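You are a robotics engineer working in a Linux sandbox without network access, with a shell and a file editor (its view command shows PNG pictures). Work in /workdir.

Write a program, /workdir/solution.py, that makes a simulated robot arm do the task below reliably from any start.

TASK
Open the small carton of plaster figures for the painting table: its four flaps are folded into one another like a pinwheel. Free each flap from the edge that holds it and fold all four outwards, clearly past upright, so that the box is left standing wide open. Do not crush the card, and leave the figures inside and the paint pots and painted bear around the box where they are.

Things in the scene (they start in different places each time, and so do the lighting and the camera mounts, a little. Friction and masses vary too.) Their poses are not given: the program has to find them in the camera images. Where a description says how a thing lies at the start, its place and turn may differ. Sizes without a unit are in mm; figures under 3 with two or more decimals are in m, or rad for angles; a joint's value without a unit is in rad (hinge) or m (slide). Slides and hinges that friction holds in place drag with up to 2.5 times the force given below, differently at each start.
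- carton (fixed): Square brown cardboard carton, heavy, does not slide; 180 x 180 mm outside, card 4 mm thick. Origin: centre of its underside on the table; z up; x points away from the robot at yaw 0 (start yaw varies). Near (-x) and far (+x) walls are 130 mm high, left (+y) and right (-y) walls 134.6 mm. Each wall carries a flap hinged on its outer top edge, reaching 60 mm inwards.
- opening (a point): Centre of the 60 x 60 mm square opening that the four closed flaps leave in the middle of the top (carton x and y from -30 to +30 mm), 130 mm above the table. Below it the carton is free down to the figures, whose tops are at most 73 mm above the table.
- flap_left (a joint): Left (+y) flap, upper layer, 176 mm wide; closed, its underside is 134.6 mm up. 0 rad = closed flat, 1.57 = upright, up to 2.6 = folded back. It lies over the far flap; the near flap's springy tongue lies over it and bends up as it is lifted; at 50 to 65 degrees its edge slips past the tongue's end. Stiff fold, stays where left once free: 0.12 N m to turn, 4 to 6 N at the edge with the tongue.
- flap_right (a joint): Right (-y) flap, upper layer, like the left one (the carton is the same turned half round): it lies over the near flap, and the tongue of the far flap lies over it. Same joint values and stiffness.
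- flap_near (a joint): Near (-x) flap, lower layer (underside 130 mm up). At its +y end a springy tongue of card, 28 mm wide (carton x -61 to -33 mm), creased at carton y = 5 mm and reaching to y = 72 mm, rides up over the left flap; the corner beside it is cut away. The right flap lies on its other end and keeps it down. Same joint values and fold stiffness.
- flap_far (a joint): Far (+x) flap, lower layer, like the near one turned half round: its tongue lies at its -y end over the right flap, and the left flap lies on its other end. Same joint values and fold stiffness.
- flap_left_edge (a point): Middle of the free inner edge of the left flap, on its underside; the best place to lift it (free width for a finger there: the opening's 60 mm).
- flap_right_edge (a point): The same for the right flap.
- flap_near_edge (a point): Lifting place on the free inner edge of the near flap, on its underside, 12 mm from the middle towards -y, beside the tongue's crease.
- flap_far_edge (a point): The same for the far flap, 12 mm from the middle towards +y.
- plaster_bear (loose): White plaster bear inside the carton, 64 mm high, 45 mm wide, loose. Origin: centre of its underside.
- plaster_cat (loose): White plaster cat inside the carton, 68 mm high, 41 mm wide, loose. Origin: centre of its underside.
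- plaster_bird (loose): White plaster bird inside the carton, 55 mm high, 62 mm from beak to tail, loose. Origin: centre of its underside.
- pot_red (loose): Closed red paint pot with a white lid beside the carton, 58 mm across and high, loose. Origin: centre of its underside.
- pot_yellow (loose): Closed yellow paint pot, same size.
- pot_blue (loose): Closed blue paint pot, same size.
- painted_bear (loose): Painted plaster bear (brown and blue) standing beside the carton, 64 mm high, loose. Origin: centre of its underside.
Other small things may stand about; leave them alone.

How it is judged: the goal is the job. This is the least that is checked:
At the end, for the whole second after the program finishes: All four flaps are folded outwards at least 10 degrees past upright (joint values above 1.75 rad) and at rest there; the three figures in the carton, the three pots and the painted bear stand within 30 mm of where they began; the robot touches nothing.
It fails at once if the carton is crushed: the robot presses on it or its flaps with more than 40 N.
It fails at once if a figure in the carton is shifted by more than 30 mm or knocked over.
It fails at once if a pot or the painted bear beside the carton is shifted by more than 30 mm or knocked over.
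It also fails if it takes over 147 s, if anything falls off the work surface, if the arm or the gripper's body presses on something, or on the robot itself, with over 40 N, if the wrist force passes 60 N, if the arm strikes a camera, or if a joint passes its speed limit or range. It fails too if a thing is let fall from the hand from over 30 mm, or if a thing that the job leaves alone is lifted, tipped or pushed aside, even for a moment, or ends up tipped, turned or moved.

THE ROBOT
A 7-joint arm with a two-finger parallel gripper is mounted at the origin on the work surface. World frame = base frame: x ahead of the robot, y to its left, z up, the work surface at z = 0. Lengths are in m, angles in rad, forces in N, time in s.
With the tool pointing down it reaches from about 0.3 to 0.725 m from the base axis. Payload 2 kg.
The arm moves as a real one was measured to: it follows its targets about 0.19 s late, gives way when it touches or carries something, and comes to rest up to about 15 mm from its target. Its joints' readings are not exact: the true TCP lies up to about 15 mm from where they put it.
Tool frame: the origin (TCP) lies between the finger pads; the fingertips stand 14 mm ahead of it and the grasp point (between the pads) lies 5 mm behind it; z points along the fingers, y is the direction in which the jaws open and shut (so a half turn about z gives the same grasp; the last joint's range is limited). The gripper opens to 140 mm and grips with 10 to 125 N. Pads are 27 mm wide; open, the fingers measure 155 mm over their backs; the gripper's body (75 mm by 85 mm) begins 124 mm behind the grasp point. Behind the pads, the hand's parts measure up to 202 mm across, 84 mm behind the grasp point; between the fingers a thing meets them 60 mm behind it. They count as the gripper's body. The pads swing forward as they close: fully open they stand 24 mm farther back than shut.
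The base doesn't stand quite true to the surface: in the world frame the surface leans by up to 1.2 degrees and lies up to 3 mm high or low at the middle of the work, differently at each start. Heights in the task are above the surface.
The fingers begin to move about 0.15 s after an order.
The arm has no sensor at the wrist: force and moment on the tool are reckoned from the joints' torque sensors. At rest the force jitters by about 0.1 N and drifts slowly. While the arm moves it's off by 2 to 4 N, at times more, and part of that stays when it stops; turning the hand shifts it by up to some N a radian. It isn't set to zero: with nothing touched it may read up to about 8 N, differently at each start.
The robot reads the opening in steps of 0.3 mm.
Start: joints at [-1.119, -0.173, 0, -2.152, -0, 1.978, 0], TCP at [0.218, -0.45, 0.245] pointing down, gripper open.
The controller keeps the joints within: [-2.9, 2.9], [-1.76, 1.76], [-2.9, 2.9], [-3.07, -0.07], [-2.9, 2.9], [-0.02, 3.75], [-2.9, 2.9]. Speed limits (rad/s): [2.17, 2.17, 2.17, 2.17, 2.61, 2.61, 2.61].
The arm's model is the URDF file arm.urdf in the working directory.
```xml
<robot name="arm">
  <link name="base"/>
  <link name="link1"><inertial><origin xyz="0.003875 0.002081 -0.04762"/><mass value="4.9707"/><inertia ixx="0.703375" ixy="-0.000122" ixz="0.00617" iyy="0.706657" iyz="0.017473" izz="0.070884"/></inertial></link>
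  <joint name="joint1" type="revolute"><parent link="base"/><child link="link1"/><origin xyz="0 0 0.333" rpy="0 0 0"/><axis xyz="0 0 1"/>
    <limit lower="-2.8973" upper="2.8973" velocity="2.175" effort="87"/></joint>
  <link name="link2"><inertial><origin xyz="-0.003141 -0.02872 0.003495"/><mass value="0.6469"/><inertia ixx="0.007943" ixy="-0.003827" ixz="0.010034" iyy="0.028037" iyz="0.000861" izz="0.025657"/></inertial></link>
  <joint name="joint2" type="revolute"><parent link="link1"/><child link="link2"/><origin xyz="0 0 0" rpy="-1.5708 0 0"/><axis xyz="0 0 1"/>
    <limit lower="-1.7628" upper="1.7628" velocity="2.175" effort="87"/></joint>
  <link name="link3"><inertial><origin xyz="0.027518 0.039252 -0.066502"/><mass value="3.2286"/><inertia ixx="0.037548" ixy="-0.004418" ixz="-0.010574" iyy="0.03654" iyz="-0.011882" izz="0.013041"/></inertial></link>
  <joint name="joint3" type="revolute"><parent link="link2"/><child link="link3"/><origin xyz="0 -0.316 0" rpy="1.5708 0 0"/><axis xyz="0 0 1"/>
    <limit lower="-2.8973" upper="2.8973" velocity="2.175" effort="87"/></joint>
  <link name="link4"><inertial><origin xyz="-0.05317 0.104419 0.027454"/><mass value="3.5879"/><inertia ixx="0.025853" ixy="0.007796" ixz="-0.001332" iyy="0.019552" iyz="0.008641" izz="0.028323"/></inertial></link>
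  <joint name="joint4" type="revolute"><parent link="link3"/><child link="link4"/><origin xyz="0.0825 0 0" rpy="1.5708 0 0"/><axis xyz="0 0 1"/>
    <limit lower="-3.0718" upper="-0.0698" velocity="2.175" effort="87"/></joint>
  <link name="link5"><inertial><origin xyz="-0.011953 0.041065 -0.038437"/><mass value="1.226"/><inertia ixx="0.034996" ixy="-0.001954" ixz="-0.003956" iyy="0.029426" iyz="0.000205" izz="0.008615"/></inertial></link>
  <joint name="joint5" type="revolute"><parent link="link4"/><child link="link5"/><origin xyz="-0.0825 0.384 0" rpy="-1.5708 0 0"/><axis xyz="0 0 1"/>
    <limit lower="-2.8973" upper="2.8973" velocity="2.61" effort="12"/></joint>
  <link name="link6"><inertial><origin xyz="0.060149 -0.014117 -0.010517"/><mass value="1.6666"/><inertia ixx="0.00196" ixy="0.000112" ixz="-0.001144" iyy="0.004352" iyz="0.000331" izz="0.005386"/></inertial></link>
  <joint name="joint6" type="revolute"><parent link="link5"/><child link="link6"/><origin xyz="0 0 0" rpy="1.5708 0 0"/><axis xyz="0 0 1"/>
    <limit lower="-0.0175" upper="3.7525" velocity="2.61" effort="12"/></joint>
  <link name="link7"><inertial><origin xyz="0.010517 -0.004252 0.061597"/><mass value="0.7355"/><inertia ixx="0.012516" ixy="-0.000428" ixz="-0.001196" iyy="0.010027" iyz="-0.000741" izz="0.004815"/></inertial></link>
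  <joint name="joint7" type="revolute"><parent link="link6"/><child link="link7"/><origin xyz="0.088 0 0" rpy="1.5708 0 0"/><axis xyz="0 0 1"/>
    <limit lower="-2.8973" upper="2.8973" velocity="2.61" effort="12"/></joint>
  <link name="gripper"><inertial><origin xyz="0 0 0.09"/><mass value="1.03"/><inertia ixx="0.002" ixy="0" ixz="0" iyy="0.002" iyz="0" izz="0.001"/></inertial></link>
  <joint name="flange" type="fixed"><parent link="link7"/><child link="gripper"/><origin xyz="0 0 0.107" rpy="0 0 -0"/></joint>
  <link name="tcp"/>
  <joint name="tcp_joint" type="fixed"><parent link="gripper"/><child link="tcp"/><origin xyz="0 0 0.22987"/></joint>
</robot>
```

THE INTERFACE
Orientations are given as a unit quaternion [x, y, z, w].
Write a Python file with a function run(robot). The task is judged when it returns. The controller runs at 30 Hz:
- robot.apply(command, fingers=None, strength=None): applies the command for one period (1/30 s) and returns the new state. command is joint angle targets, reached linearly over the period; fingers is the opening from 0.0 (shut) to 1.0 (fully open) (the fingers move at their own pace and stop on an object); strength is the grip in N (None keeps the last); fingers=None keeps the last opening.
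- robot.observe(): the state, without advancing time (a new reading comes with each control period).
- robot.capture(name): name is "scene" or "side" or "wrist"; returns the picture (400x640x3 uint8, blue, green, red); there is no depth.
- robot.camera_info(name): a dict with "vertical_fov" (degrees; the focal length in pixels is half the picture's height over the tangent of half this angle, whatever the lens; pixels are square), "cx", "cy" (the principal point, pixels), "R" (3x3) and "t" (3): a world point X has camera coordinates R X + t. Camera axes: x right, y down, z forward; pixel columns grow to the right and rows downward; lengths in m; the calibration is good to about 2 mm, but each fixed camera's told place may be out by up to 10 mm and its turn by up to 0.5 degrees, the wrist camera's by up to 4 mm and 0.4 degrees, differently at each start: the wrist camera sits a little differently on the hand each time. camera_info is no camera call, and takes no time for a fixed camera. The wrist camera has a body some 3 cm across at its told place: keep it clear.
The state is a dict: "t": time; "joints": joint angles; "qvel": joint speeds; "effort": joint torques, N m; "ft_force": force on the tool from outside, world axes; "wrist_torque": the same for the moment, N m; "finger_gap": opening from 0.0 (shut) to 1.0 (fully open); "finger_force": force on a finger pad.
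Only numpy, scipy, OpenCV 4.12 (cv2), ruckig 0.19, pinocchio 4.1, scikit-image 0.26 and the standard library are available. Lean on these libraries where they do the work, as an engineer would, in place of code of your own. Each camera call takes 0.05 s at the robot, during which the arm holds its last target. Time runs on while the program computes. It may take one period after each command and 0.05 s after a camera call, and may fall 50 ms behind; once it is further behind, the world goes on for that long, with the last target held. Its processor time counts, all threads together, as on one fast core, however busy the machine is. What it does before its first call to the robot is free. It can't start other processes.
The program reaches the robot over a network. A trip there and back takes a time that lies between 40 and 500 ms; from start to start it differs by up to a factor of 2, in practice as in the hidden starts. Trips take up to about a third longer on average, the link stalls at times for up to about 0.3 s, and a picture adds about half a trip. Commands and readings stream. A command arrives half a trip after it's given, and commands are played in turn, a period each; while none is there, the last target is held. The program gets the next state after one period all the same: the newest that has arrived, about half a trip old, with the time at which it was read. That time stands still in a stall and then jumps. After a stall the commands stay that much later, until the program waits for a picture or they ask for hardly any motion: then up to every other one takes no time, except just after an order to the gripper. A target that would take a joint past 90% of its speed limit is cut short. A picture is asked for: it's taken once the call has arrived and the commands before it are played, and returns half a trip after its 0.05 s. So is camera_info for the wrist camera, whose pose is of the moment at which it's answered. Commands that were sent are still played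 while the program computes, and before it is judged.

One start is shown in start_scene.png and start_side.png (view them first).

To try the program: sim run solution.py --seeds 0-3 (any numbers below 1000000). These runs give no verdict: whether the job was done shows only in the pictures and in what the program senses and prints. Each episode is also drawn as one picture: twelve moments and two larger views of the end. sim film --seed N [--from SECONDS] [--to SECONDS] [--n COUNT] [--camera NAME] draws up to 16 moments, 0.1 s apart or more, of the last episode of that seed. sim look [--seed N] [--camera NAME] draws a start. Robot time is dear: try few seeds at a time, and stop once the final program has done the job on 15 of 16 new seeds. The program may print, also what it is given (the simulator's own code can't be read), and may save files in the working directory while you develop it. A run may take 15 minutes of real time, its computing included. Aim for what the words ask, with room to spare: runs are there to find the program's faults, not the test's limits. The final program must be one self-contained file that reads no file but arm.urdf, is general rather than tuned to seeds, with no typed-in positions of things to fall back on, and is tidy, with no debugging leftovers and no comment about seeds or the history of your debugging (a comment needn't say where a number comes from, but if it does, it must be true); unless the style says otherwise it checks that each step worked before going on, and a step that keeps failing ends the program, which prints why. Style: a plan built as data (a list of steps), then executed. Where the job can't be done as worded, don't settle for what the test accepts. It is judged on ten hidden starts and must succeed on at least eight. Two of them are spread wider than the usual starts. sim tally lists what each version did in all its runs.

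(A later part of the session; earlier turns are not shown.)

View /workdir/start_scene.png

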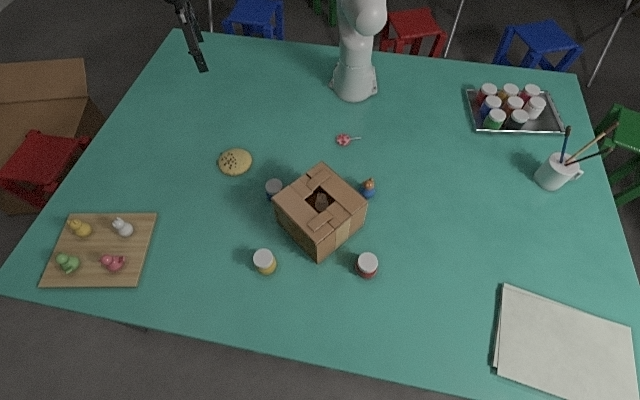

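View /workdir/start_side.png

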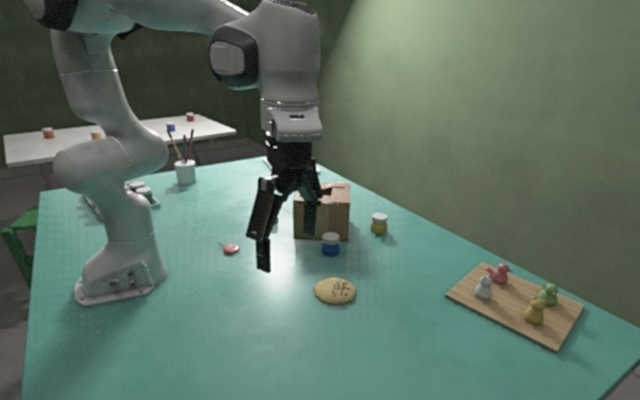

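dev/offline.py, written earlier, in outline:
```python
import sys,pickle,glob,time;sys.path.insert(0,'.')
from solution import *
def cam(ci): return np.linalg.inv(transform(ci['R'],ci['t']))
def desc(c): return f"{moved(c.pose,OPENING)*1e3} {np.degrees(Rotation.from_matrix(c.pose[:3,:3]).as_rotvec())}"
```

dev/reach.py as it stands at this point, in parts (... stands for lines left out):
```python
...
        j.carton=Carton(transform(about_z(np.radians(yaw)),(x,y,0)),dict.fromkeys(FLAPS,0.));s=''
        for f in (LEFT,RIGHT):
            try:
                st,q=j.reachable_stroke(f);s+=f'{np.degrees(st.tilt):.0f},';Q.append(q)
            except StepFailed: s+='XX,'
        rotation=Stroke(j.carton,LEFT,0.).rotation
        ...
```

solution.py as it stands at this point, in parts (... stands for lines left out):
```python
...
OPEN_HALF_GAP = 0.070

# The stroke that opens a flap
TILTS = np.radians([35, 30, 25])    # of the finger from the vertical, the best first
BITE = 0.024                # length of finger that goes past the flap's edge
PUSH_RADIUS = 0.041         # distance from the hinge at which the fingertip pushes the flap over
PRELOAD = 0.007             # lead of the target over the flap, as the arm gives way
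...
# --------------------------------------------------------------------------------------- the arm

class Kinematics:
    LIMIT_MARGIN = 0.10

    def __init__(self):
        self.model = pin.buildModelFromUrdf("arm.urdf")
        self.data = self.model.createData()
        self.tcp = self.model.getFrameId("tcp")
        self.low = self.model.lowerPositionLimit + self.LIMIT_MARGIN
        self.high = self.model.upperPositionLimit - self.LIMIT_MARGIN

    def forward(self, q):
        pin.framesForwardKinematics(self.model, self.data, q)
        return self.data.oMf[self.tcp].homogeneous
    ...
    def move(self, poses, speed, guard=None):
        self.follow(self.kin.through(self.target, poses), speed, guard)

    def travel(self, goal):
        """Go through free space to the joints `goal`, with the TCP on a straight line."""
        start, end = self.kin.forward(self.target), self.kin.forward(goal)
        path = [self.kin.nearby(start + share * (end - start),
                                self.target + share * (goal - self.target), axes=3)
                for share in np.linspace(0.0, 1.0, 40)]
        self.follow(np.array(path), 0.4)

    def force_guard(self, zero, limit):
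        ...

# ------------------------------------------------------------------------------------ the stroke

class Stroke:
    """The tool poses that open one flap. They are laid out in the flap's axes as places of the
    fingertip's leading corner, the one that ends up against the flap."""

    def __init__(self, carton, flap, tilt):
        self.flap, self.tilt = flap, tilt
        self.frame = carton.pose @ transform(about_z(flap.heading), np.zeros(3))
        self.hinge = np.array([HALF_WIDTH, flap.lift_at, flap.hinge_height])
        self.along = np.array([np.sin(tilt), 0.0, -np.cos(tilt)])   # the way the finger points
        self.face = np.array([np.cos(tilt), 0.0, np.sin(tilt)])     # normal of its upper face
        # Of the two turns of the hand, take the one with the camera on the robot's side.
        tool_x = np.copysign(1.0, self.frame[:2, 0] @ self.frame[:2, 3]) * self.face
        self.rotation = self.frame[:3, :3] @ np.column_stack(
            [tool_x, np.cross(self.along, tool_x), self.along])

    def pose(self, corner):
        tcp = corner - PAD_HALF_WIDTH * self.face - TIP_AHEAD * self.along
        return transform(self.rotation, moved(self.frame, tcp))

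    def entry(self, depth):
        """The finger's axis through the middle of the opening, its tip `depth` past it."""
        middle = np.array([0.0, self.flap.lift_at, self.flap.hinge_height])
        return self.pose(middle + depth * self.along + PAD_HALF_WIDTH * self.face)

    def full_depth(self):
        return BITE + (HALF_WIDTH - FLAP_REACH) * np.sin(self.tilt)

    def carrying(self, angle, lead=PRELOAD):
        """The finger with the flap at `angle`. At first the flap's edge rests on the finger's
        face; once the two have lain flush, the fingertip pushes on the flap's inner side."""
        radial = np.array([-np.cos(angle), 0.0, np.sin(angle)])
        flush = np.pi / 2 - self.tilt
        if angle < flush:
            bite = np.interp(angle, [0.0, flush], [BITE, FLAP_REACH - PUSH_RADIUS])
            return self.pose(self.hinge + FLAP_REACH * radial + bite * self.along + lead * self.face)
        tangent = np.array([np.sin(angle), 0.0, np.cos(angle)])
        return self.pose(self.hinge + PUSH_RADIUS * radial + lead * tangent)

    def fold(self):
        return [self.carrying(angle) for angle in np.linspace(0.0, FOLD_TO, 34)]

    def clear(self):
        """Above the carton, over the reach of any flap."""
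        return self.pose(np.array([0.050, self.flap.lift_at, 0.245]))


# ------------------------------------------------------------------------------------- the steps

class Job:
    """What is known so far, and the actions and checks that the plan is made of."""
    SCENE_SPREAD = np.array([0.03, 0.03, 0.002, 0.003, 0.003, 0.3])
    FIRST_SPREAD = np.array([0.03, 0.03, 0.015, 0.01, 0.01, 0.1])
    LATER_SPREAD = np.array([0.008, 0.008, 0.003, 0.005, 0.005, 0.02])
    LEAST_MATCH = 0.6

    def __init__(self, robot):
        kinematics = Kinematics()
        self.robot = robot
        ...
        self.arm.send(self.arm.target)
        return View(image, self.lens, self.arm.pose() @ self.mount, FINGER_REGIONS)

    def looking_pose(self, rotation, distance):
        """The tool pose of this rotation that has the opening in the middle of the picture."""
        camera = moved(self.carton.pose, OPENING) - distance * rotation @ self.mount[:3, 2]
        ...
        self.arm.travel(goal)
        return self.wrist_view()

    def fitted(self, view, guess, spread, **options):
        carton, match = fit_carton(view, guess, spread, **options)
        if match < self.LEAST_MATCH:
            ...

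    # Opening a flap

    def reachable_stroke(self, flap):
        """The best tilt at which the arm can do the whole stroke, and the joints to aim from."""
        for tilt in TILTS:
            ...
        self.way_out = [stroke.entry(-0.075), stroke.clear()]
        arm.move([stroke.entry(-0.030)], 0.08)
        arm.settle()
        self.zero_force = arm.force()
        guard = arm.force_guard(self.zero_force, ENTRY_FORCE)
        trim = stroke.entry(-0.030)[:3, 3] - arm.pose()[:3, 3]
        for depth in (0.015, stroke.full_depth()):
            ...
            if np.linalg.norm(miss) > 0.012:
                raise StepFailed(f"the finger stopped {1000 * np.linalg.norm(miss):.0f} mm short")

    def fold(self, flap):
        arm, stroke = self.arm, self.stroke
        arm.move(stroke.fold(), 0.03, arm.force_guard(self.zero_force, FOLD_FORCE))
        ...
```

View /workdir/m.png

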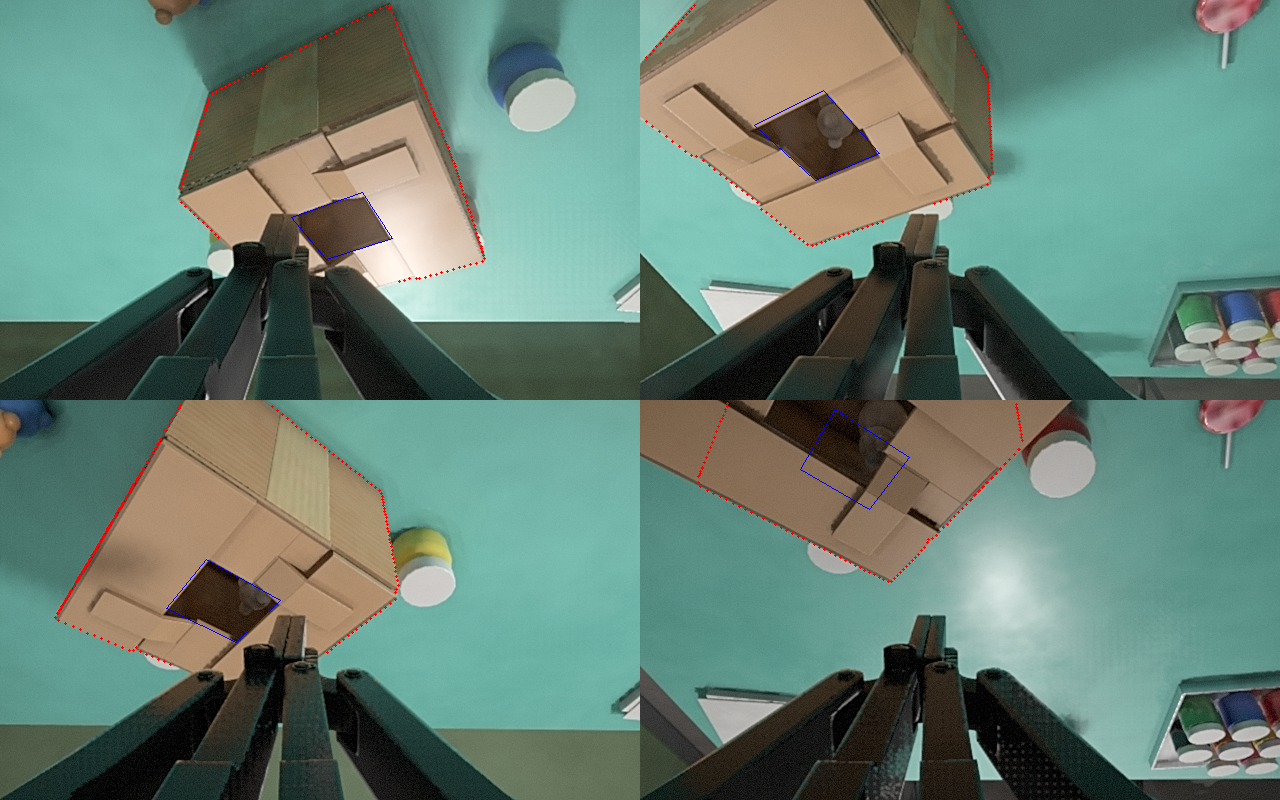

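```bash
cd /workdir; python3 - <<'E'
s=open('solution.py').read()
def rep(a,b):
    global s
    assert s.count(a)==1,a
    s=s.replace(a,b)
a=s.index('class Stroke:');b=s.index('# ------------------------------------------------------------------------------------- the steps')
s=s[:a]+'''class Stroke:
    """The tool poses that open one flap. They are laid out in the flap's axes as places of the
    fingertip's leading corner, the one that ends up against the flap."""

    def __init__(self, carton, flap, tilt):
        self.flap, self.tilt = flap, tilt
        self.entry_tilt = tilt - ENTRY_STEEPER
        self.frame = carton.pose @ transform(about_z(flap.heading), np.zeros(3))
        self.hinge = np.array([HALF_WIDTH, flap.lift_at, flap.hinge_height])
        # Of the two turns of the hand, take the one with the camera on the robot's side.
        self.turn = np.copysign(1.0, self.frame[:2, 0] @ self.frame[:2, 3])

    @staticmethod
    def axes(tilt):
        """The way the finger points, and the normal of its face towards the flap."""
        return (np.array([np.sin(tilt), 0.0, -np.cos(tilt)]),
                np.array([np.cos(tilt), 0.0, np.sin(tilt)]))

    def rotation(self, tilt):
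        along, face = self.axes(tilt)
        tool_x = self.turn * face
        return self.frame[:3, :3] @ np.column_stack([tool_x, np.cross(along, tool_x), along])

    def pose(self, corner, tilt):
        along, face = self.axes(tilt)
        tcp = corner - PAD_HALF_WIDTH * face - TIP_AHEAD * along
        return transform(self.rotation(tilt), moved(self.frame, tcp))

    def entry(self, depth):
        """The finger's axis through the middle of the opening, its tip `depth` past it."""
        along, face = self.axes(self.entry_tilt)
        middle = np.array([0.0, self.flap.lift_at, self.flap.hinge_height])
        return self.pose(middle + depth * along + PAD_HALF_WIDTH * face, self.entry_tilt)

    def carrying(self, angle, lead=PRELOAD):
        """The finger with the flap at `angle`. At first the flap's edge rests on the finger's
        face; once the two have lain flush, the fingertip pushes on the flap's inner side."""
        along, face = self.axes(self.tilt)
        radial = np.array([-np.cos(angle), 0.0, np.sin(angle)])
        flush = np.pi / 2 - self.tilt
        if angle < flush:
            bite = np.interp(angle, [0.0, flush], [BITE, FLAP_REACH - PUSH_RADIUS])
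            corner = FLAP_REACH * radial + bite * along + lead * face
        else:
            corner = PUSH_RADIUS * radial + lead * np.array([np.sin(angle), 0.0, np.cos(angle)])
        return self.pose(self.hinge + corner, self.tilt)

    def fold(self):
        return [self.carrying(angle) for angle in np.linspace(0.0, FOLD_TO, 34)]

    def clear(self):
        """Above the carton, over the reach of any flap."""
        return self.pose(np.array([0.050, self.flap.lift_at, 0.235]), self.entry_tilt)


'''+s[b:]
rep('''TILTS = np.radians([35, 30, 25])    # of the finger from the vertical, the best first
''','''TILTS = np.radians([35, 30, 25, 20, 15])    # of the finger from the vertical, the best first
ENTRY_STEEPER = np.radians(10)  # the finger goes in this much nearer the vertical
ENTRY_DEPTHS = (-0.025, 0.012, 0.028)       # of the fingertip at the stops on its way in
''')
rep('''        self.high = self.model.upperPositionLimit - self.LIMIT_MARGIN
''','''        self.high = self.model.upperPositionLimit - self.LIMIT_MARGIN
        self.high[3] = self.STRAIGHTEST_ELBOW
''')
rep('''    LIMIT_MARGIN = 0.10
''','''    LIMIT_MARGIN = 0.15
    STRAIGHTEST_ELBOW = -0.7
''')
a=s.index('    def looking_pose(');b=s.index('    def fitted(')
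s=s[:a]+'''    def look(self, rotations, distance):
        """A picture with the opening in its middle, from the first tool rotation within reach."""
        for rotation in rotations:
            camera = moved(self.carton.pose, OPENING) - distance * rotation @ self.mount[:3, 2]
            try:
                goal = self.arm.kin.comfortable(
                    transform(rotation, camera - rotation @ self.mount[:3, 3]))
            except StepFailed:
                continue
            self.arm.fingers = OPEN
            self.arm.travel(goal)
            return self.wrist_view()
        raise StepFailed("the arm cannot reach a place to look from")

    def look_down(self, flap):
        """A picture from straight above, with the hand turned as this flap needs it."""
        upright = Stroke(self.carton, flap, 0.0).rotation(0.0)
        plumb = Rotation.align_vectors([-UP], [upright @ self.mount[:3, 2]])[0].as_matrix()
        return self.look([plumb @ upright, upright], OVERHEAD_RANGE)

'''+s[b:]
a=s.index('    def reachable_stroke(');b=s.index('    def fold(self, flap)')
s=s[:a]+'''    def reachable_stroke(self, carton, flap):
        """The stroke with the best tilt that the arm can do from end to end."""
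        for tilt in TILTS:
            stroke = Stroke(carton, flap, tilt)
            poses = [stroke.entry(ENTRY_DEPTHS[-1]), *stroke.fold()[::5], stroke.clear()]
            try:
                start = self.arm.kin.comfortable(stroke.entry(ENTRY_DEPTHS[0] - 0.025))
                self.arm.kin.through(start, poses, spacing=0.03)
            except StepFailed:
                continue
            return stroke
        raise StepFailed("the flap is out of the arm's reach")

    def aim(self, flap):
        """Measure the carton again with the arm posed much as for the stroke, because the error
        of the joints' readings changes with the pose."""
        stroke = self.reachable_stroke(self.carton, flap)
        view = self.look(map(stroke.rotation, np.linspace(stroke.entry_tilt, 0.0, 5)), AIMING_RANGE)
        raised = [each for each in FLAPS if self.carton.angles[each] > 0]
        seen = self.fitted(view, self.carton, self.LATER_SPREAD, free=raised)
        self.stroke = self.reachable_stroke(seen, flap)

    def insert(self, flap):
        """Slide the shut finger through the opening in stages, making up for the arm's error."""
        arm, stroke = self.arm, self.stroke
        above, *inside = (stroke.entry(depth) for depth in ENTRY_DEPTHS)
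        approach = stroke.entry(ENTRY_DEPTHS[0] - 0.025)
        arm.fingers = SHUT
        arm.travel(arm.kin.comfortable(approach), 0.08)
        self.way_out = [approach, stroke.clear()]
        arm.move([above], 0.06)
        arm.settle()
        self.zero_force = arm.force()
        guard = arm.force_guard(self.zero_force, ENTRY_FORCE)
        trim = above[:3, 3] - arm.pose()[:3, 3]
        for goal in inside:
            arm.move([transform(goal[:3, :3], goal[:3, 3] + trim)], 0.05, guard)
            arm.settle()
            guard()
            miss = np.linalg.norm(goal[:3, 3] - arm.pose()[:3, 3])
            if miss > 0.012:
                raise StepFailed(f"the finger stopped {1000 * miss:.0f} mm from its place")

'''+s[b:]
rep("def travel(self, goal):","def travel(self, goal, speed=0.4):")
rep("self.follow(np.array(path), 0.4)","self.follow(np.array(path), speed)")
open('solution.py','w').write(s)
E
cat > dev/reach.py <<'E'
import sys,time;sys.path.insert(0,'.')
from solution import *
np.set_printoptions(precision=2,suppress=True,linewidth=170)
class R:
    def observe(s): return dict(joints=[-1.119,-.173,0,-2.152,0,1.978,0])
j=Job(R());j.mount=transform(Rotation.from_rotvec([-0.1629,0.1618,-1.5649]).as_matrix(),[-0.0679,-0.0147,-0.2103])
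j.arm.travel=lambda q:None;j.wrist_view=lambda:None
for x,y in [(.38,0),(.42,.1),(.46,0),(.5,-.15),(.55,0),(.58,0),(.6,.1),(.65,0),(.68,.1)]:
    res=[]
    for yaw in range(-90,90,15):
        j.carton=Carton(transform(about_z(np.radians(yaw)),(x,y,0)),dict.fromkeys(FLAPS,0.));s=''
        for f in (LEFT,RIGHT):
            try:
                st=j.reachable_stroke(j.carton,f);s+=f'{np.degrees(st.tilt):.0f},'
                j.look(map(st.rotation, np.linspace(st.entry_tilt, 0.0, 5)), AIMING_RANGE)
            except StepFailed: s+='XX,'
        try: j.look_down(LEFT)
        except StepFailed: s+='!'
        res.append(s)
    print(x,y,*res)
E
time python3 dev/reach.py
cat > dev/wrap.py <<'E'

# ---- development logging
import pickle as _pk, time as _time
np.set_printoptions(precision=1,suppress=True,linewidth=170)
_L=dict(fits=[],log=[],marks=[])
_run=run
_vi=View.__init__
def _vinit(self,image,info,camera,hidden=()):
    _vi(self,image,info,camera,hidden); self.raw=(image,info,camera,hidden)
View.__init__=_vinit
_fc=fit_carton
def fit_carton(view,guess,spread,free=(),scales=(20.,6.,2.)):
    c,m=_fc(view,guess,spread,free,scales)
    _L['fits'].append((view.raw,guess.pose,[guess.angles[f] for f in FLAPS],c.pose,[c.angles[f] for f in FLAPS],m))
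    if scales[-1]<=2: print('     fit',moved(c.pose,OPENING)*1e3,np.degrees(Rotation.from_matrix(c.pose[:3,:3]).as_euler('xyz')),np.degrees([c.angles[f] for f in FLAPS]),round(m,2))
    return c,m
_tc=tongue_contrast
def tongue_contrast(v,c):
    r=_tc(v,c);print('     contrast',round(r,2));return r
_ps=pad_shift
def pad_shift(v,s):
    r=_ps(v,s);print('     pad',r);return r
_send=Arm.send
def _s(self,q):
    _send(self,q);_L['log'].append((q,self.state))
Arm.send=_s
def _wrap(a):
    def f(job,*args):
        n=len(_L['log'])
        try: a(job,*args)
        finally:
            extra=''
            if a.__name__ in('insert','fold') and hasattr(job,'zero_force'):
                st=job.stroke;F=np.array([s['ft_force'] for q,s in _L['log'][n:]])-job.zero_force
                P=job.arm.pose();tl=st.entry_tilt if a.__name__=='insert' else st.tilt
                goal=st.entry(ENTRY_DEPTHS[-1]) if a.__name__=='insert' else st.carrying(FOLD_TO)
                extra=f"tilt {np.degrees(st.tilt):.0f} maxF {np.linalg.norm(F,axis=1).max():.1f} err {st.frame[:3,:3].T@(P-goal)[:3,3]*1e3}"
                _L['marks'].append((a.__name__,args[0].name,n,len(_L['log']),st.frame,st.tilt,st.turn,job.zero_force,st.hinge))
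            if a.__name__!='withdraw': print(f"{job.arm.state['t']:.1f}",a.__name__,*[x.name for x in args],extra)
    return f
PLAN=[Step(s.name,tuple(map(_wrap,s.actions)),s.done,s.arguments,s.seconds) for s in PLAN]
def run(robot):
    try:_run(robot)
    finally:
        n='data/run_%d.pkl'%(_time.time_ns()%10**9);print(n);_pk.dump(_L,open(n,'wb'))
E
cat solution.py dev/wrap.py > dev/try.py; sim run dev/try.py --seeds 0
```

```text
0.38 0 15,35, 15,35, 15,35, 20,35, 35,35, 35,35, 35,35, 35,35, 35,35, 35,20, 35,15, 35,15,
0.42 0.1 25,35, 20,35, 25,35, 30,35, 35,35, 35,35, 35,35, 35,35, 35,35, 35,35, 35,35, 35,30,
0.46 0 25,35, 30,35, 35,35, 35,35, 35,35, 35,35, 35,35, 35,35, 35,35, 35,35, 35,35, 35,30,
0.5 -0.15 35,35, 35,35, 35,35, 35,35, 35,35, 35,35, 35,35, 35,35, 35,35, 35,35, 35,35, 35,35,
0.55 0 35,35, 35,35, 35,35, 35,35, 35,35, 35,35, 35,35, 35,35, 35,35, 35,35, 35,35, 35,35,
0.58 0 35,35, 35,35, 35,35, 35,35, 35,35, 35,35, 35,35, 35,35, 35,35, 35,35, 35,35, 35,35,
0.6 0.1 35,30, 35,30, 35,30, 35,35, 35,35, 35,35, 35,35, 35,35, 35,35, 35,35, 35,35, 35,35,
0.65 0 35,25, 35,25, 35,25, 35,30, 35,35, 35,35, 35,35, 35,35, 35,35, 30,35, 25,35, 25,35,
0.68 0.1 35,20, 35,20, 35,20, 35,20, 35,25, 35,35, 35,35, 35,35, 35,35, 25,35, 20,35, 20,35,
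seed 0: ran (133.16 s, 0.21 s of it while the program computed)
  peaks (forces smoothed over 0.04 s; joint_speed as a share of its limit): {'wrist_N': 29.61, 'joint_speed': 0.56}
  printed:
         pad [-1. 10.]
         pad [5. 9.]
    0.0 calibrate 
         fit [528.6 -51.9 133.6] [  0.    0.  -38.4] [0. 0. 0. 0.] 0.88
    0.0 find_carton 
         fit [553.3 -66.4 140.2] [ -0.4  -0.4 -39.8] [0. 0. 0. 0.] 1.0
         contrast 3.41
         contrast 0.04
         fit [553.4 -66.4 140.1] [ -0.5  -0.5 -39.8] [0. 0. 0. 0.] 1.0
    5.3 survey 
         fit [553.9 -65.7 137.3] [ -0.6  -0.4 -40.1] [0. 0. 0. 0.] 0.84
    8.8 aim left 
    15.1 insert left tilt 35 maxF 4.8 err [0.1 0.9 0.1]
    19.6 fold left tilt 35 maxF 24.1 err [-72.    0.5 -13.7]
    A try to open the left flap failed: the finger met 24 N.
         fit [553.2 -65.4 137.6] [ -0.5  -0.4 -39.7] [0. 0. 0. 0.] 0.66
    23.9 aim left 
    30.4 insert left tilt 35 maxF 3.7 err [0.1 0.7 0.2]
    36.0 fold left tilt 35 maxF 8.7 err [-20.3  -2.9   8.1]
         fit [557.2 -65.  140.6] [ -0.6  -0.7 -39.5] [111.9   0.    0.    0. ] 0.97
    40.0 inspect left 
         fit [554.3 -64.7 138. ] [ -0.7  -0.7 -39.9] [107.7   0.    0.    0. ] 0.63
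    42.5 aim left 
    48.8 insert left tilt 35 maxF 4.5 err [0.1 0.9 0.2]
    54.4 fold left tilt 35 maxF 9.2 err [-11.5   6.4   9.4]
         fit [557.2 -64.8 141. ] [ -0.6  -0.8 -39.6] [125.3   0.    0.    0. ] 0.96
    58.4 inspect left 
         fit [557.  -62.3 140. ] [ -0.6  -1.  -39.4] [124.4   0.    0.    0. ] 0.99
    60.7 aim right 
    66.9 insert right tilt 35 maxF 4.3 err [-0.7 -1.7  0.2]
    72.5 fold right tilt 35 maxF 14.4 err [-40.1  -2.9   3.2]
         fit [557.1 -65.5 141. ] [ -0.7  -1.  -39.6] [127.4   0.    0.    0. ] 0.97
    76.0 inspect right 
         fit [546.5 -74.1 143.2] [ -0.8  -1.1 -39.7] [160.8   0.    0.    0. ] 0.82
    78.3 aim right 
    84.6 insert right tilt 35 maxF 3.5 err [-0.6 -1.7  1.2]
    90.3 fold right tilt 35 maxF 10.7 err [-26.1   1.8   0.8]
         fit [557.  -65.2 140.8] [ -0.7  -1.2 -39.7] [127.2 122.9   0.    0. ] 0.95
    94.1 inspect right 
         fit [554.3 -54.3 144.7] [ -0.2  -0.8 -39.8] [124.2 124.2   0.    0. ] 0.92
    97.4 aim far 
    103.7 insert far tilt 35 maxF 3.3 err [ 0.5 -0.5  1.3]
    109.3 fold far tilt 35 maxF 9.1 err [-10.4  -0.3   1.4]
         fit [552.3 -67.7 140.3] [ -0.6  -1.2 -39.9] [128.1 119.8 127.6   0. ] 0.95
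    113.5 inspect far 
         fit [551.5 -66.5 138.2] [ -0.5  -1.3 -39.9] [126.8 119.6 126.1   0. ] 0.91
    116.0 aim near 
    122.3 insert near tilt 35 maxF 4.6 err [-0.5  1.2 -0.6]
    128.0 fold near tilt 35 maxF 8.3 err [-9.1  5.2  4.4]
         fit [552.9 -67.1 141.5] [ -0.4  -1.3 -40.1] [125.9 120.9 126.8 128.7] 0.96
    131.4 inspect near 
    The carton is open. Flap angles in degrees: left 126, right 121, far 127, near 129.
    data/run_262539351.pkl
seed 0 drawn, picture: /workdir/pics/film_3_0.png
1 run

real	0m9.831s
user	0m10.276s
sys	0m0.190s
```

View /workdir/pics/film_3_0.png

```bash
cd /workdir; cat > dev/show.py <<'E'
import sys;sys.path.insert(0,'dev')
from offline import *
L=pickle.load(open(sys.argv[1],'rb'))
ims=[];last=None
for raw,gp,ga,p,a,m in L['fits'][1:]:
    v=View(*raw);im=draw(raw[0],v,Carton(p,dict(zip(FLAPS,a))))
    im=cv2.resize(im,(480,300),interpolation=cv2.INTER_AREA)
    if last is raw[0]: ims[-1]=im
    else: ims.append(im)
    last=raw[0]
while len(ims)%3: ims.append(ims[0]*0)
cv2.imwrite('m.png',np.vstack([np.hstack(ims[i:i+3]) for i in range(0,len(ims),3)]))
if len(sys.argv)>2:
  for k,(name,fl,a,b,fr,tilt,turn,F0,h) in enumerate(x for x in L['marks'] if x[0]=='fold'):
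    if str(k) not in sys.argv[2]: continue
    print(fl,'cmd corner(u,z) | measured corner(u,v,z) | F(u,v,z)')
    def corner(q):
        T=np.linalg.inv(fr)@kin.forward(np.array(q));return (moved(T,(turn*.0135,0,.014))-h)*1e3
    for q,s in L['log'][a:b:8]:
        print(f"{s['t']:.1f}",corner(q)[[0,2]],corner(s['joints']),fr[:3,:3].T@(np.array(s['ft_force'])-F0))
E
python3 dev/show.py data/run_262539351.pkl 01345; sim film --seed 0 --from 15 --to 21 --n 12
```

View /workdir/m.png

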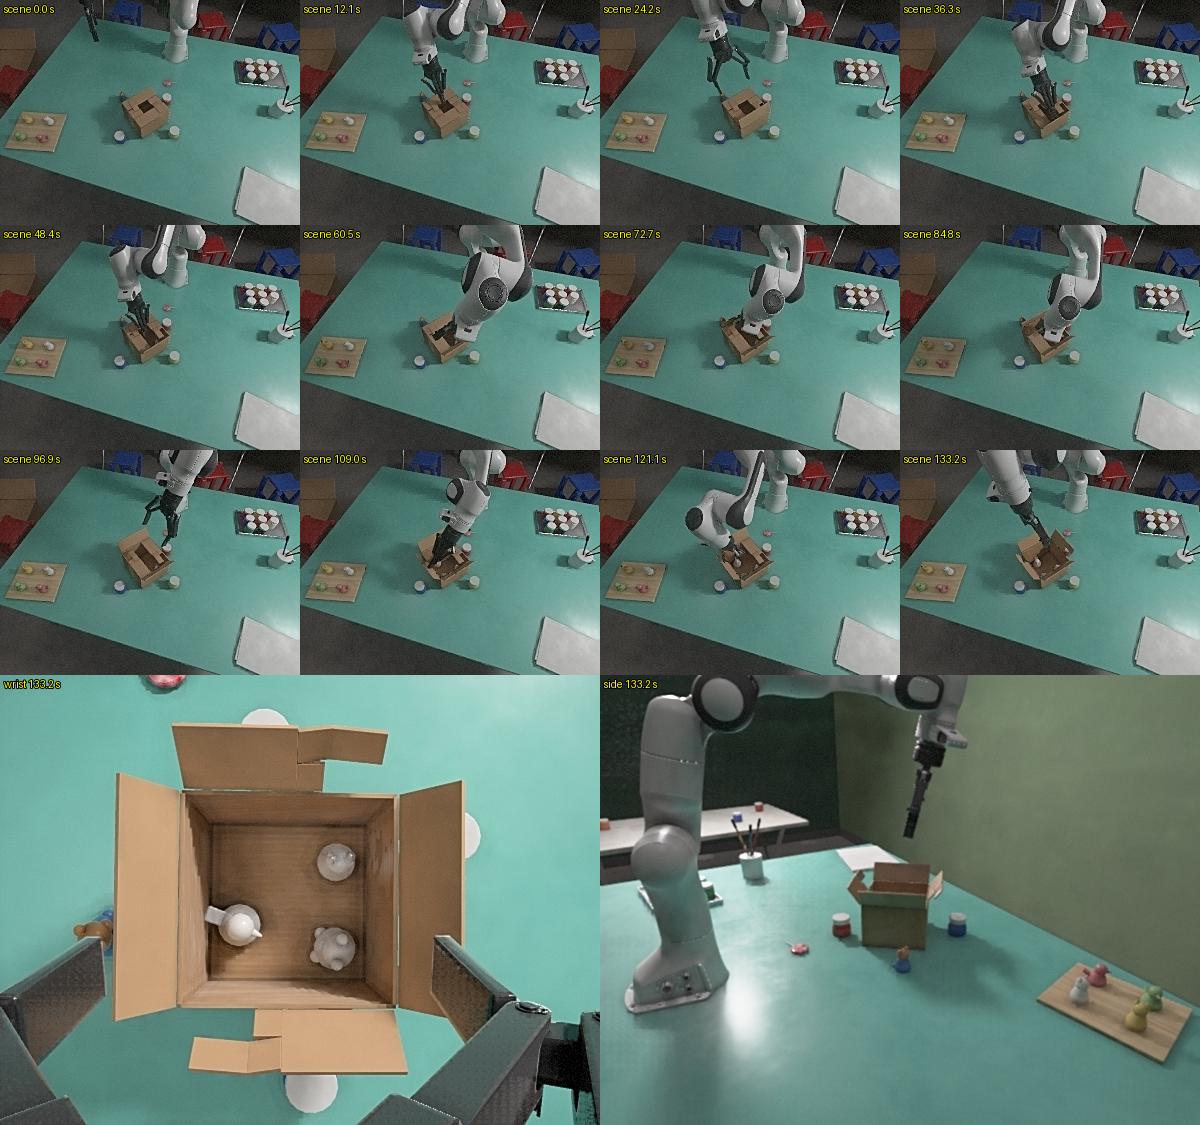

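```text
left cmd corner(u,z) | measured corner(u,v,z) | F(u,v,z)
15.1 [-60.4 -19.3] [-65.9   0.9 -19.8] [-0.1 -1.5  0.9]
15.4 [-57.  -18.7] [-65.9   0.9 -19.8] [-0.3 -1.5  0.8]
15.6 [-48.8 -17.2] [-65.9   0.9 -19.8] [-0.2 -1.6  0.7]
15.9 [-40.6 -15.7] [-62.    0.9 -18. ] [-0.7 -0.3 -0.7]
16.2 [-40.4  -7.7] [-49.9   2.4 -15.8] [-2.8 -0.3  0.1]
16.4 [-39.4   0.2] [-48.5   1.8 -16.9] [-4.1  1.6  0.7]
16.7 [-37.4   8. ] [-47.8   1.2 -17.5] [-1.9  1.5 -0.4]
17.0 [-34.5  15.4] [-47.7   1.1 -17.2] [-2.5  1.6 -2.5]
17.3 [-30.8  22.5] [-47.6   1.2 -16.8] [-3.2  1.5 -6. ]
17.5 [-26.2  29. ] [-47.6   1.2 -16. ] [-3.8  0.3 -9.1]
17.8 [-20.8  34.9] [-47.5   1.2 -12.8] [ -3.    0.8 -11.6]
18.1 [-14.1  39.1] [-47.    1.1  -8.5] [ -3.5  -0.  -11.8]
18.3 [-6.3 41.1] [-46.3   1.   -4.6] [ -6.4  -0.2 -12.3]
18.6 [ 1.6 41.5] [-45.2   0.9  -0.5] [ -8.9  -0.  -10.1]
18.9 [ 9.5 40.5] [-43.8   0.8   3.3] [-13.    1.5  -8.9]
19.1 [17.1 37.9] [-42.5   0.7   6.1] [-16.4   1.5  -6.4]
19.4 [24.  33.9] [-41.    0.6   8.9] [-20.9   3.9  -4. ]
19.6 [30.  28.7] [-39.6   0.5  11.1] [-23.5   5.1   0.3]
left cmd corner(u,z) | measured corner(u,v,z) | F(u,v,z)
30.4 [-60.4 -19.2] [-65.9   0.8 -19.7] [3.6 0.2 0.1]
30.7 [-57.1 -18.7] [-65.9   0.8 -19.7] [3.6 0.1 0.2]
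30.9 [-48.9 -17.2] [-65.9   0.8 -19.7] [3.6 0.2 0.2]
31.2 [-40.6 -15.7] [-61.4   0.8 -17.6] [ 2.9 -0.5 -1.5]
31.5 [-40.4  -7.7] [-49.7   2.6 -15.5] [ 2.7 -0.3 -2.2]
31.7 [-39.4   0.2] [-42.3   1.7 -15.4] [ 2.1  0.3 -1.5]
32.0 [-37.4   7.9] [-42.5   0.2 -15.6] [ 3.4 -0.  -1.6]
32.3 [-34.6  15.4] [-42.   -0.9 -12.4] [ 3.5 -0.1 -2.5]
32.5 [-30.8  22.5] [-40.3  -2.5  -4.2] [ 3.2  0.1 -4.2]
32.8 [-26.2  29. ] [-37.3  -3.1   4.6] [ 2.   0.1 -2.6]
33.1 [-20.8  34.9] [-32.9  -3.9  13.3] [ 1.9  1.1 -1.6]
33.4 [-14.1  39.1] [-28.   -4.   20.5] [ 3.1 -0.  -2.4]
33.6 [-6.4 41.1] [-22.8  -3.9  26.5] [ 2.9  0.2 -3.1]
33.9 [ 1.6 41.5] [-16.6  -3.8  31.7] [ 2.6  0.2 -2.1]
34.1 [ 9.5 40.5] [-12.1  -3.   34.1] [ 0.4 -0.6 -3.6]
34.4 [17.1 37.9] [-11.8  -2.8  34.2] [-1.8 -2.2 -4.4]
34.7 [24. 34.] [-11.4  -2.8  34.2] [-5.4 -1.6 -2.3]
35.0 [30.  28.8] [-10.3  -2.8  34.4] [-8.2 -1.1 -0.2]
35.2 [32.6 25.8] [-4.2 -2.8 35.6] [-8.1 -0.2  1.2]
35.5 [32.6 25.8] [ 4.  -2.8 35.7] [-8.  -0.8  2.8]
right cmd corner(u,z) | measured corner(u,v,z) | F(u,v,z)
66.9 [-61.  -15.5] [-66.7  -1.9 -19.6] [-0.7  1.  -1.2]
67.2 [-57.7 -15.6] [-66.8  -1.8 -19.6] [-0.7  1.1 -1.4]
67.5 [-49.6 -15.6] [-66.8  -1.8 -19.6] [-0.6  1.  -1.2]
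67.7 [-41.4 -15.7] [-64.8   0.2 -19. ] [-0.9  0.8 -2.3]
68.0 [-40.4  -8.5] [-55.   -1.8 -18.3] [-0.6  1.5 -0.3]
68.2 [-39.5  -0.6] [-47.7  -6.1 -20.6] [-2.   1.2  0.4]
68.5 [-37.7   7.2] [-47.1  -6.1 -20. ] [-1.6  0.6 -4. ]
68.8 [-34.9  14.7] [-47.   -6.  -19.4] [-1.6 -0.4 -7.5]
69.0 [-31.2  21.8] [-46.7  -5.9 -17.1] [-2.1 -1.6 -9.5]
69.3 [-26.7  28.4] [-46.2  -5.7 -13.9] [ -2.   -2.6 -11.1]
69.6 [-21.3  34.3] [-45.6  -5.7 -10. ] [ -2.2  -1.8 -13.4]
69.8 [-14.8  38.8] [-43.8  -5.4  -3. ] [ -3.8  -1.9 -13.4]
70.1 [-7.1 40.9] [-41.   -5.2   4.2] [ -4.7  -3.  -12.7]
70.4 [ 0.8 41.6] [-37.   -5.   11.5] [ -4.4  -3.2 -10. ]
70.6 [ 8.8 40.6] [-32.9  -4.9  16.9] [-6.4 -2.7 -7.6]
70.9 [16.4 38.2] [-27.4  -4.9  22.6] [-6.5 -1.7 -5.9]
71.2 [23.4 34.4] [-20.4  -4.7  28. ] [-7.8 -2.5 -1.1]
71.5 [29.5 29.3] [-17.3  -4.7  29.8] [-10.2  -1.5  -1.1]
71.7 [32.6 25.9] [-15.7  -4.7  30.5] [-11.6  -1.9   0.7]
72.0 [32.6 25.8] [-11.8  -4.1  30.2] [-12.1  -1.    3.7]
right cmd corner(u,z) | measured corner(u,v,z) | F(u,v,z)
84.6 [-60.7 -14.7] [-66.5  -1.9 -18.6] [-1.5  0.6  0.9]
84.9 [-57.5 -14.9] [-66.6  -1.9 -18.6] [-1.4  0.6  0.8]
85.2 [-49.4 -15.3] [-66.6  -1.9 -18.6] [-1.3  0.7  0.7]
85.4 [-41.3 -15.6] [-64.6   0.  -18.1] [-2.   0.6 -0.3]
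85.7 [-40.4  -8.4] [-55.2  -1.3 -17.7] [-0.9  2.  -0.2]
86.0 [-39.5  -0.5] [-44.9  -7.1 -20.3] [-2.8  0.1 -0.3]
86.2 [-37.6   7.3] [-43.3  -6.8 -19. ] [-2.6  0.3 -1.6]
86.5 [-34.9  14.8] [-43.7  -4.4 -11.3] [-2.3  0.6 -2.2]
86.8 [-31.2  21.9] [-43.4  -3.3  -6.3] [-1.4 -0.3 -2.4]
87.0 [-26.6  28.4] [-41.7  -2.8   0.2] [-0.7 -0.6 -2.2]
87.3 [-21.3  34.4] [-39.   -2.5   8.3] [-1.1 -0.8 -3.1]
87.6 [-14.8  38.9] [-35.9  -1.8  15.7] [-0.4 -0.  -2.9]
87.8 [-7.1 41. ] [-32.4  -0.5  22.4] [-0.1  0.  -2.2]
88.1 [ 0.9 41.6] [-28.2   1.1  29. ] [-1.2  0.3 -2.5]
88.4 [ 8.8 40.6] [-25.4   1.4  30.7] [-5.5  0.6 -4.6]
88.6 [16.4 38.2] [-25.    1.5  30.8] [-8.2 -0.5 -4.5]
88.9 [23.4 34.3] [-23.7   1.5  31.1] [-9.5 -0.6 -3.1]
89.2 [29.6 29.2] [-17.4   1.5  32. ] [-9.8 -0.6  0. ]
89.4 [32.6 25.9] [-10.3   1.5  31.9] [-10.3   0.4   1.4]
89.7 [32.6 25.8] [-1.5  1.6 29.8] [-10.    0.6   2.4]
far cmd corner(u,z) | measured corner(u,v,z) | F(u,v,z)
103.8 [-56.8 -16.4] [-65.5  -0.5 -18.6] [-1.1  1.  -0.7]
104.0 [-53.6 -16.3] [-65.2  -0.3 -18.3] [-1.1  0.7 -0.7]
104.3 [-45.6 -15.9] [-65.2  -0.3 -18.3] [-0.9  0.9 -0.8]
104.6 [-40.5 -12.8] [-61.2  -0.1 -16.3] [-0.   1.3 -1. ]
104.8 [-40.1  -4.8] [-52.4   0.3 -15.5] [-5.7  0.4  0.6]
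105.1 [-38.8   3. ] [-51.    0.2 -17.6] [-6.   0.2  0.1]
105.4 [-36.5  10.7] [-50.9   0.4 -17.5] [-6.3 -0.1  0. ]
105.6 [-33.3  18. ] [-50.8   0.4 -17.1] [-7.2 -0.2 -2.5]
105.9 [-29.2  24.9] [-50.4   1.  -13.6] [-7.8 -1.6 -3.4]
106.2 [-24.3  31.2] [-48.2   0.8  -4.2] [-7.3 -0.5 -3.3]
106.4 [-18.6  36.8] [-43.9   0.6   6.2] [-6.5 -1.  -2.1]
106.7 [-11.3  40. ] [-37.3   0.5  16.1] [-6.  -1.4 -0.4]
107.0 [-3.5 41.4] [-29.7   0.3  24. ] [-4.8 -0.6 -1.2]
107.2 [ 4.5 41.3] [-23.6  -0.2  29.1] [-2.   1.1 -4.9]
107.5 [12.3 39.7] [-18.8  -0.3  31.8] [-3.6  1.3 -3. ]
107.8 [19.7 36.6] [-11.4  -0.4  34.4] [-4.7  0.4 -1.6]
108.0 [26.3 32.2] [-3.1 -0.5 35.5] [-3.8  0.1  0.2]
108.3 [31.5 27.1] [ 4.6 -0.6 34.9] [-4.8  0.2  1.8]
108.6 [32.6 25.8] [11.6 -0.6 33. ] [-5.1 -0.   2.8]
108.8 [32.6 25.8] [18.1 -0.6 29.9] [-4.   0.4  3. ]
picture: /workdir/pics/part_0_0.png
```

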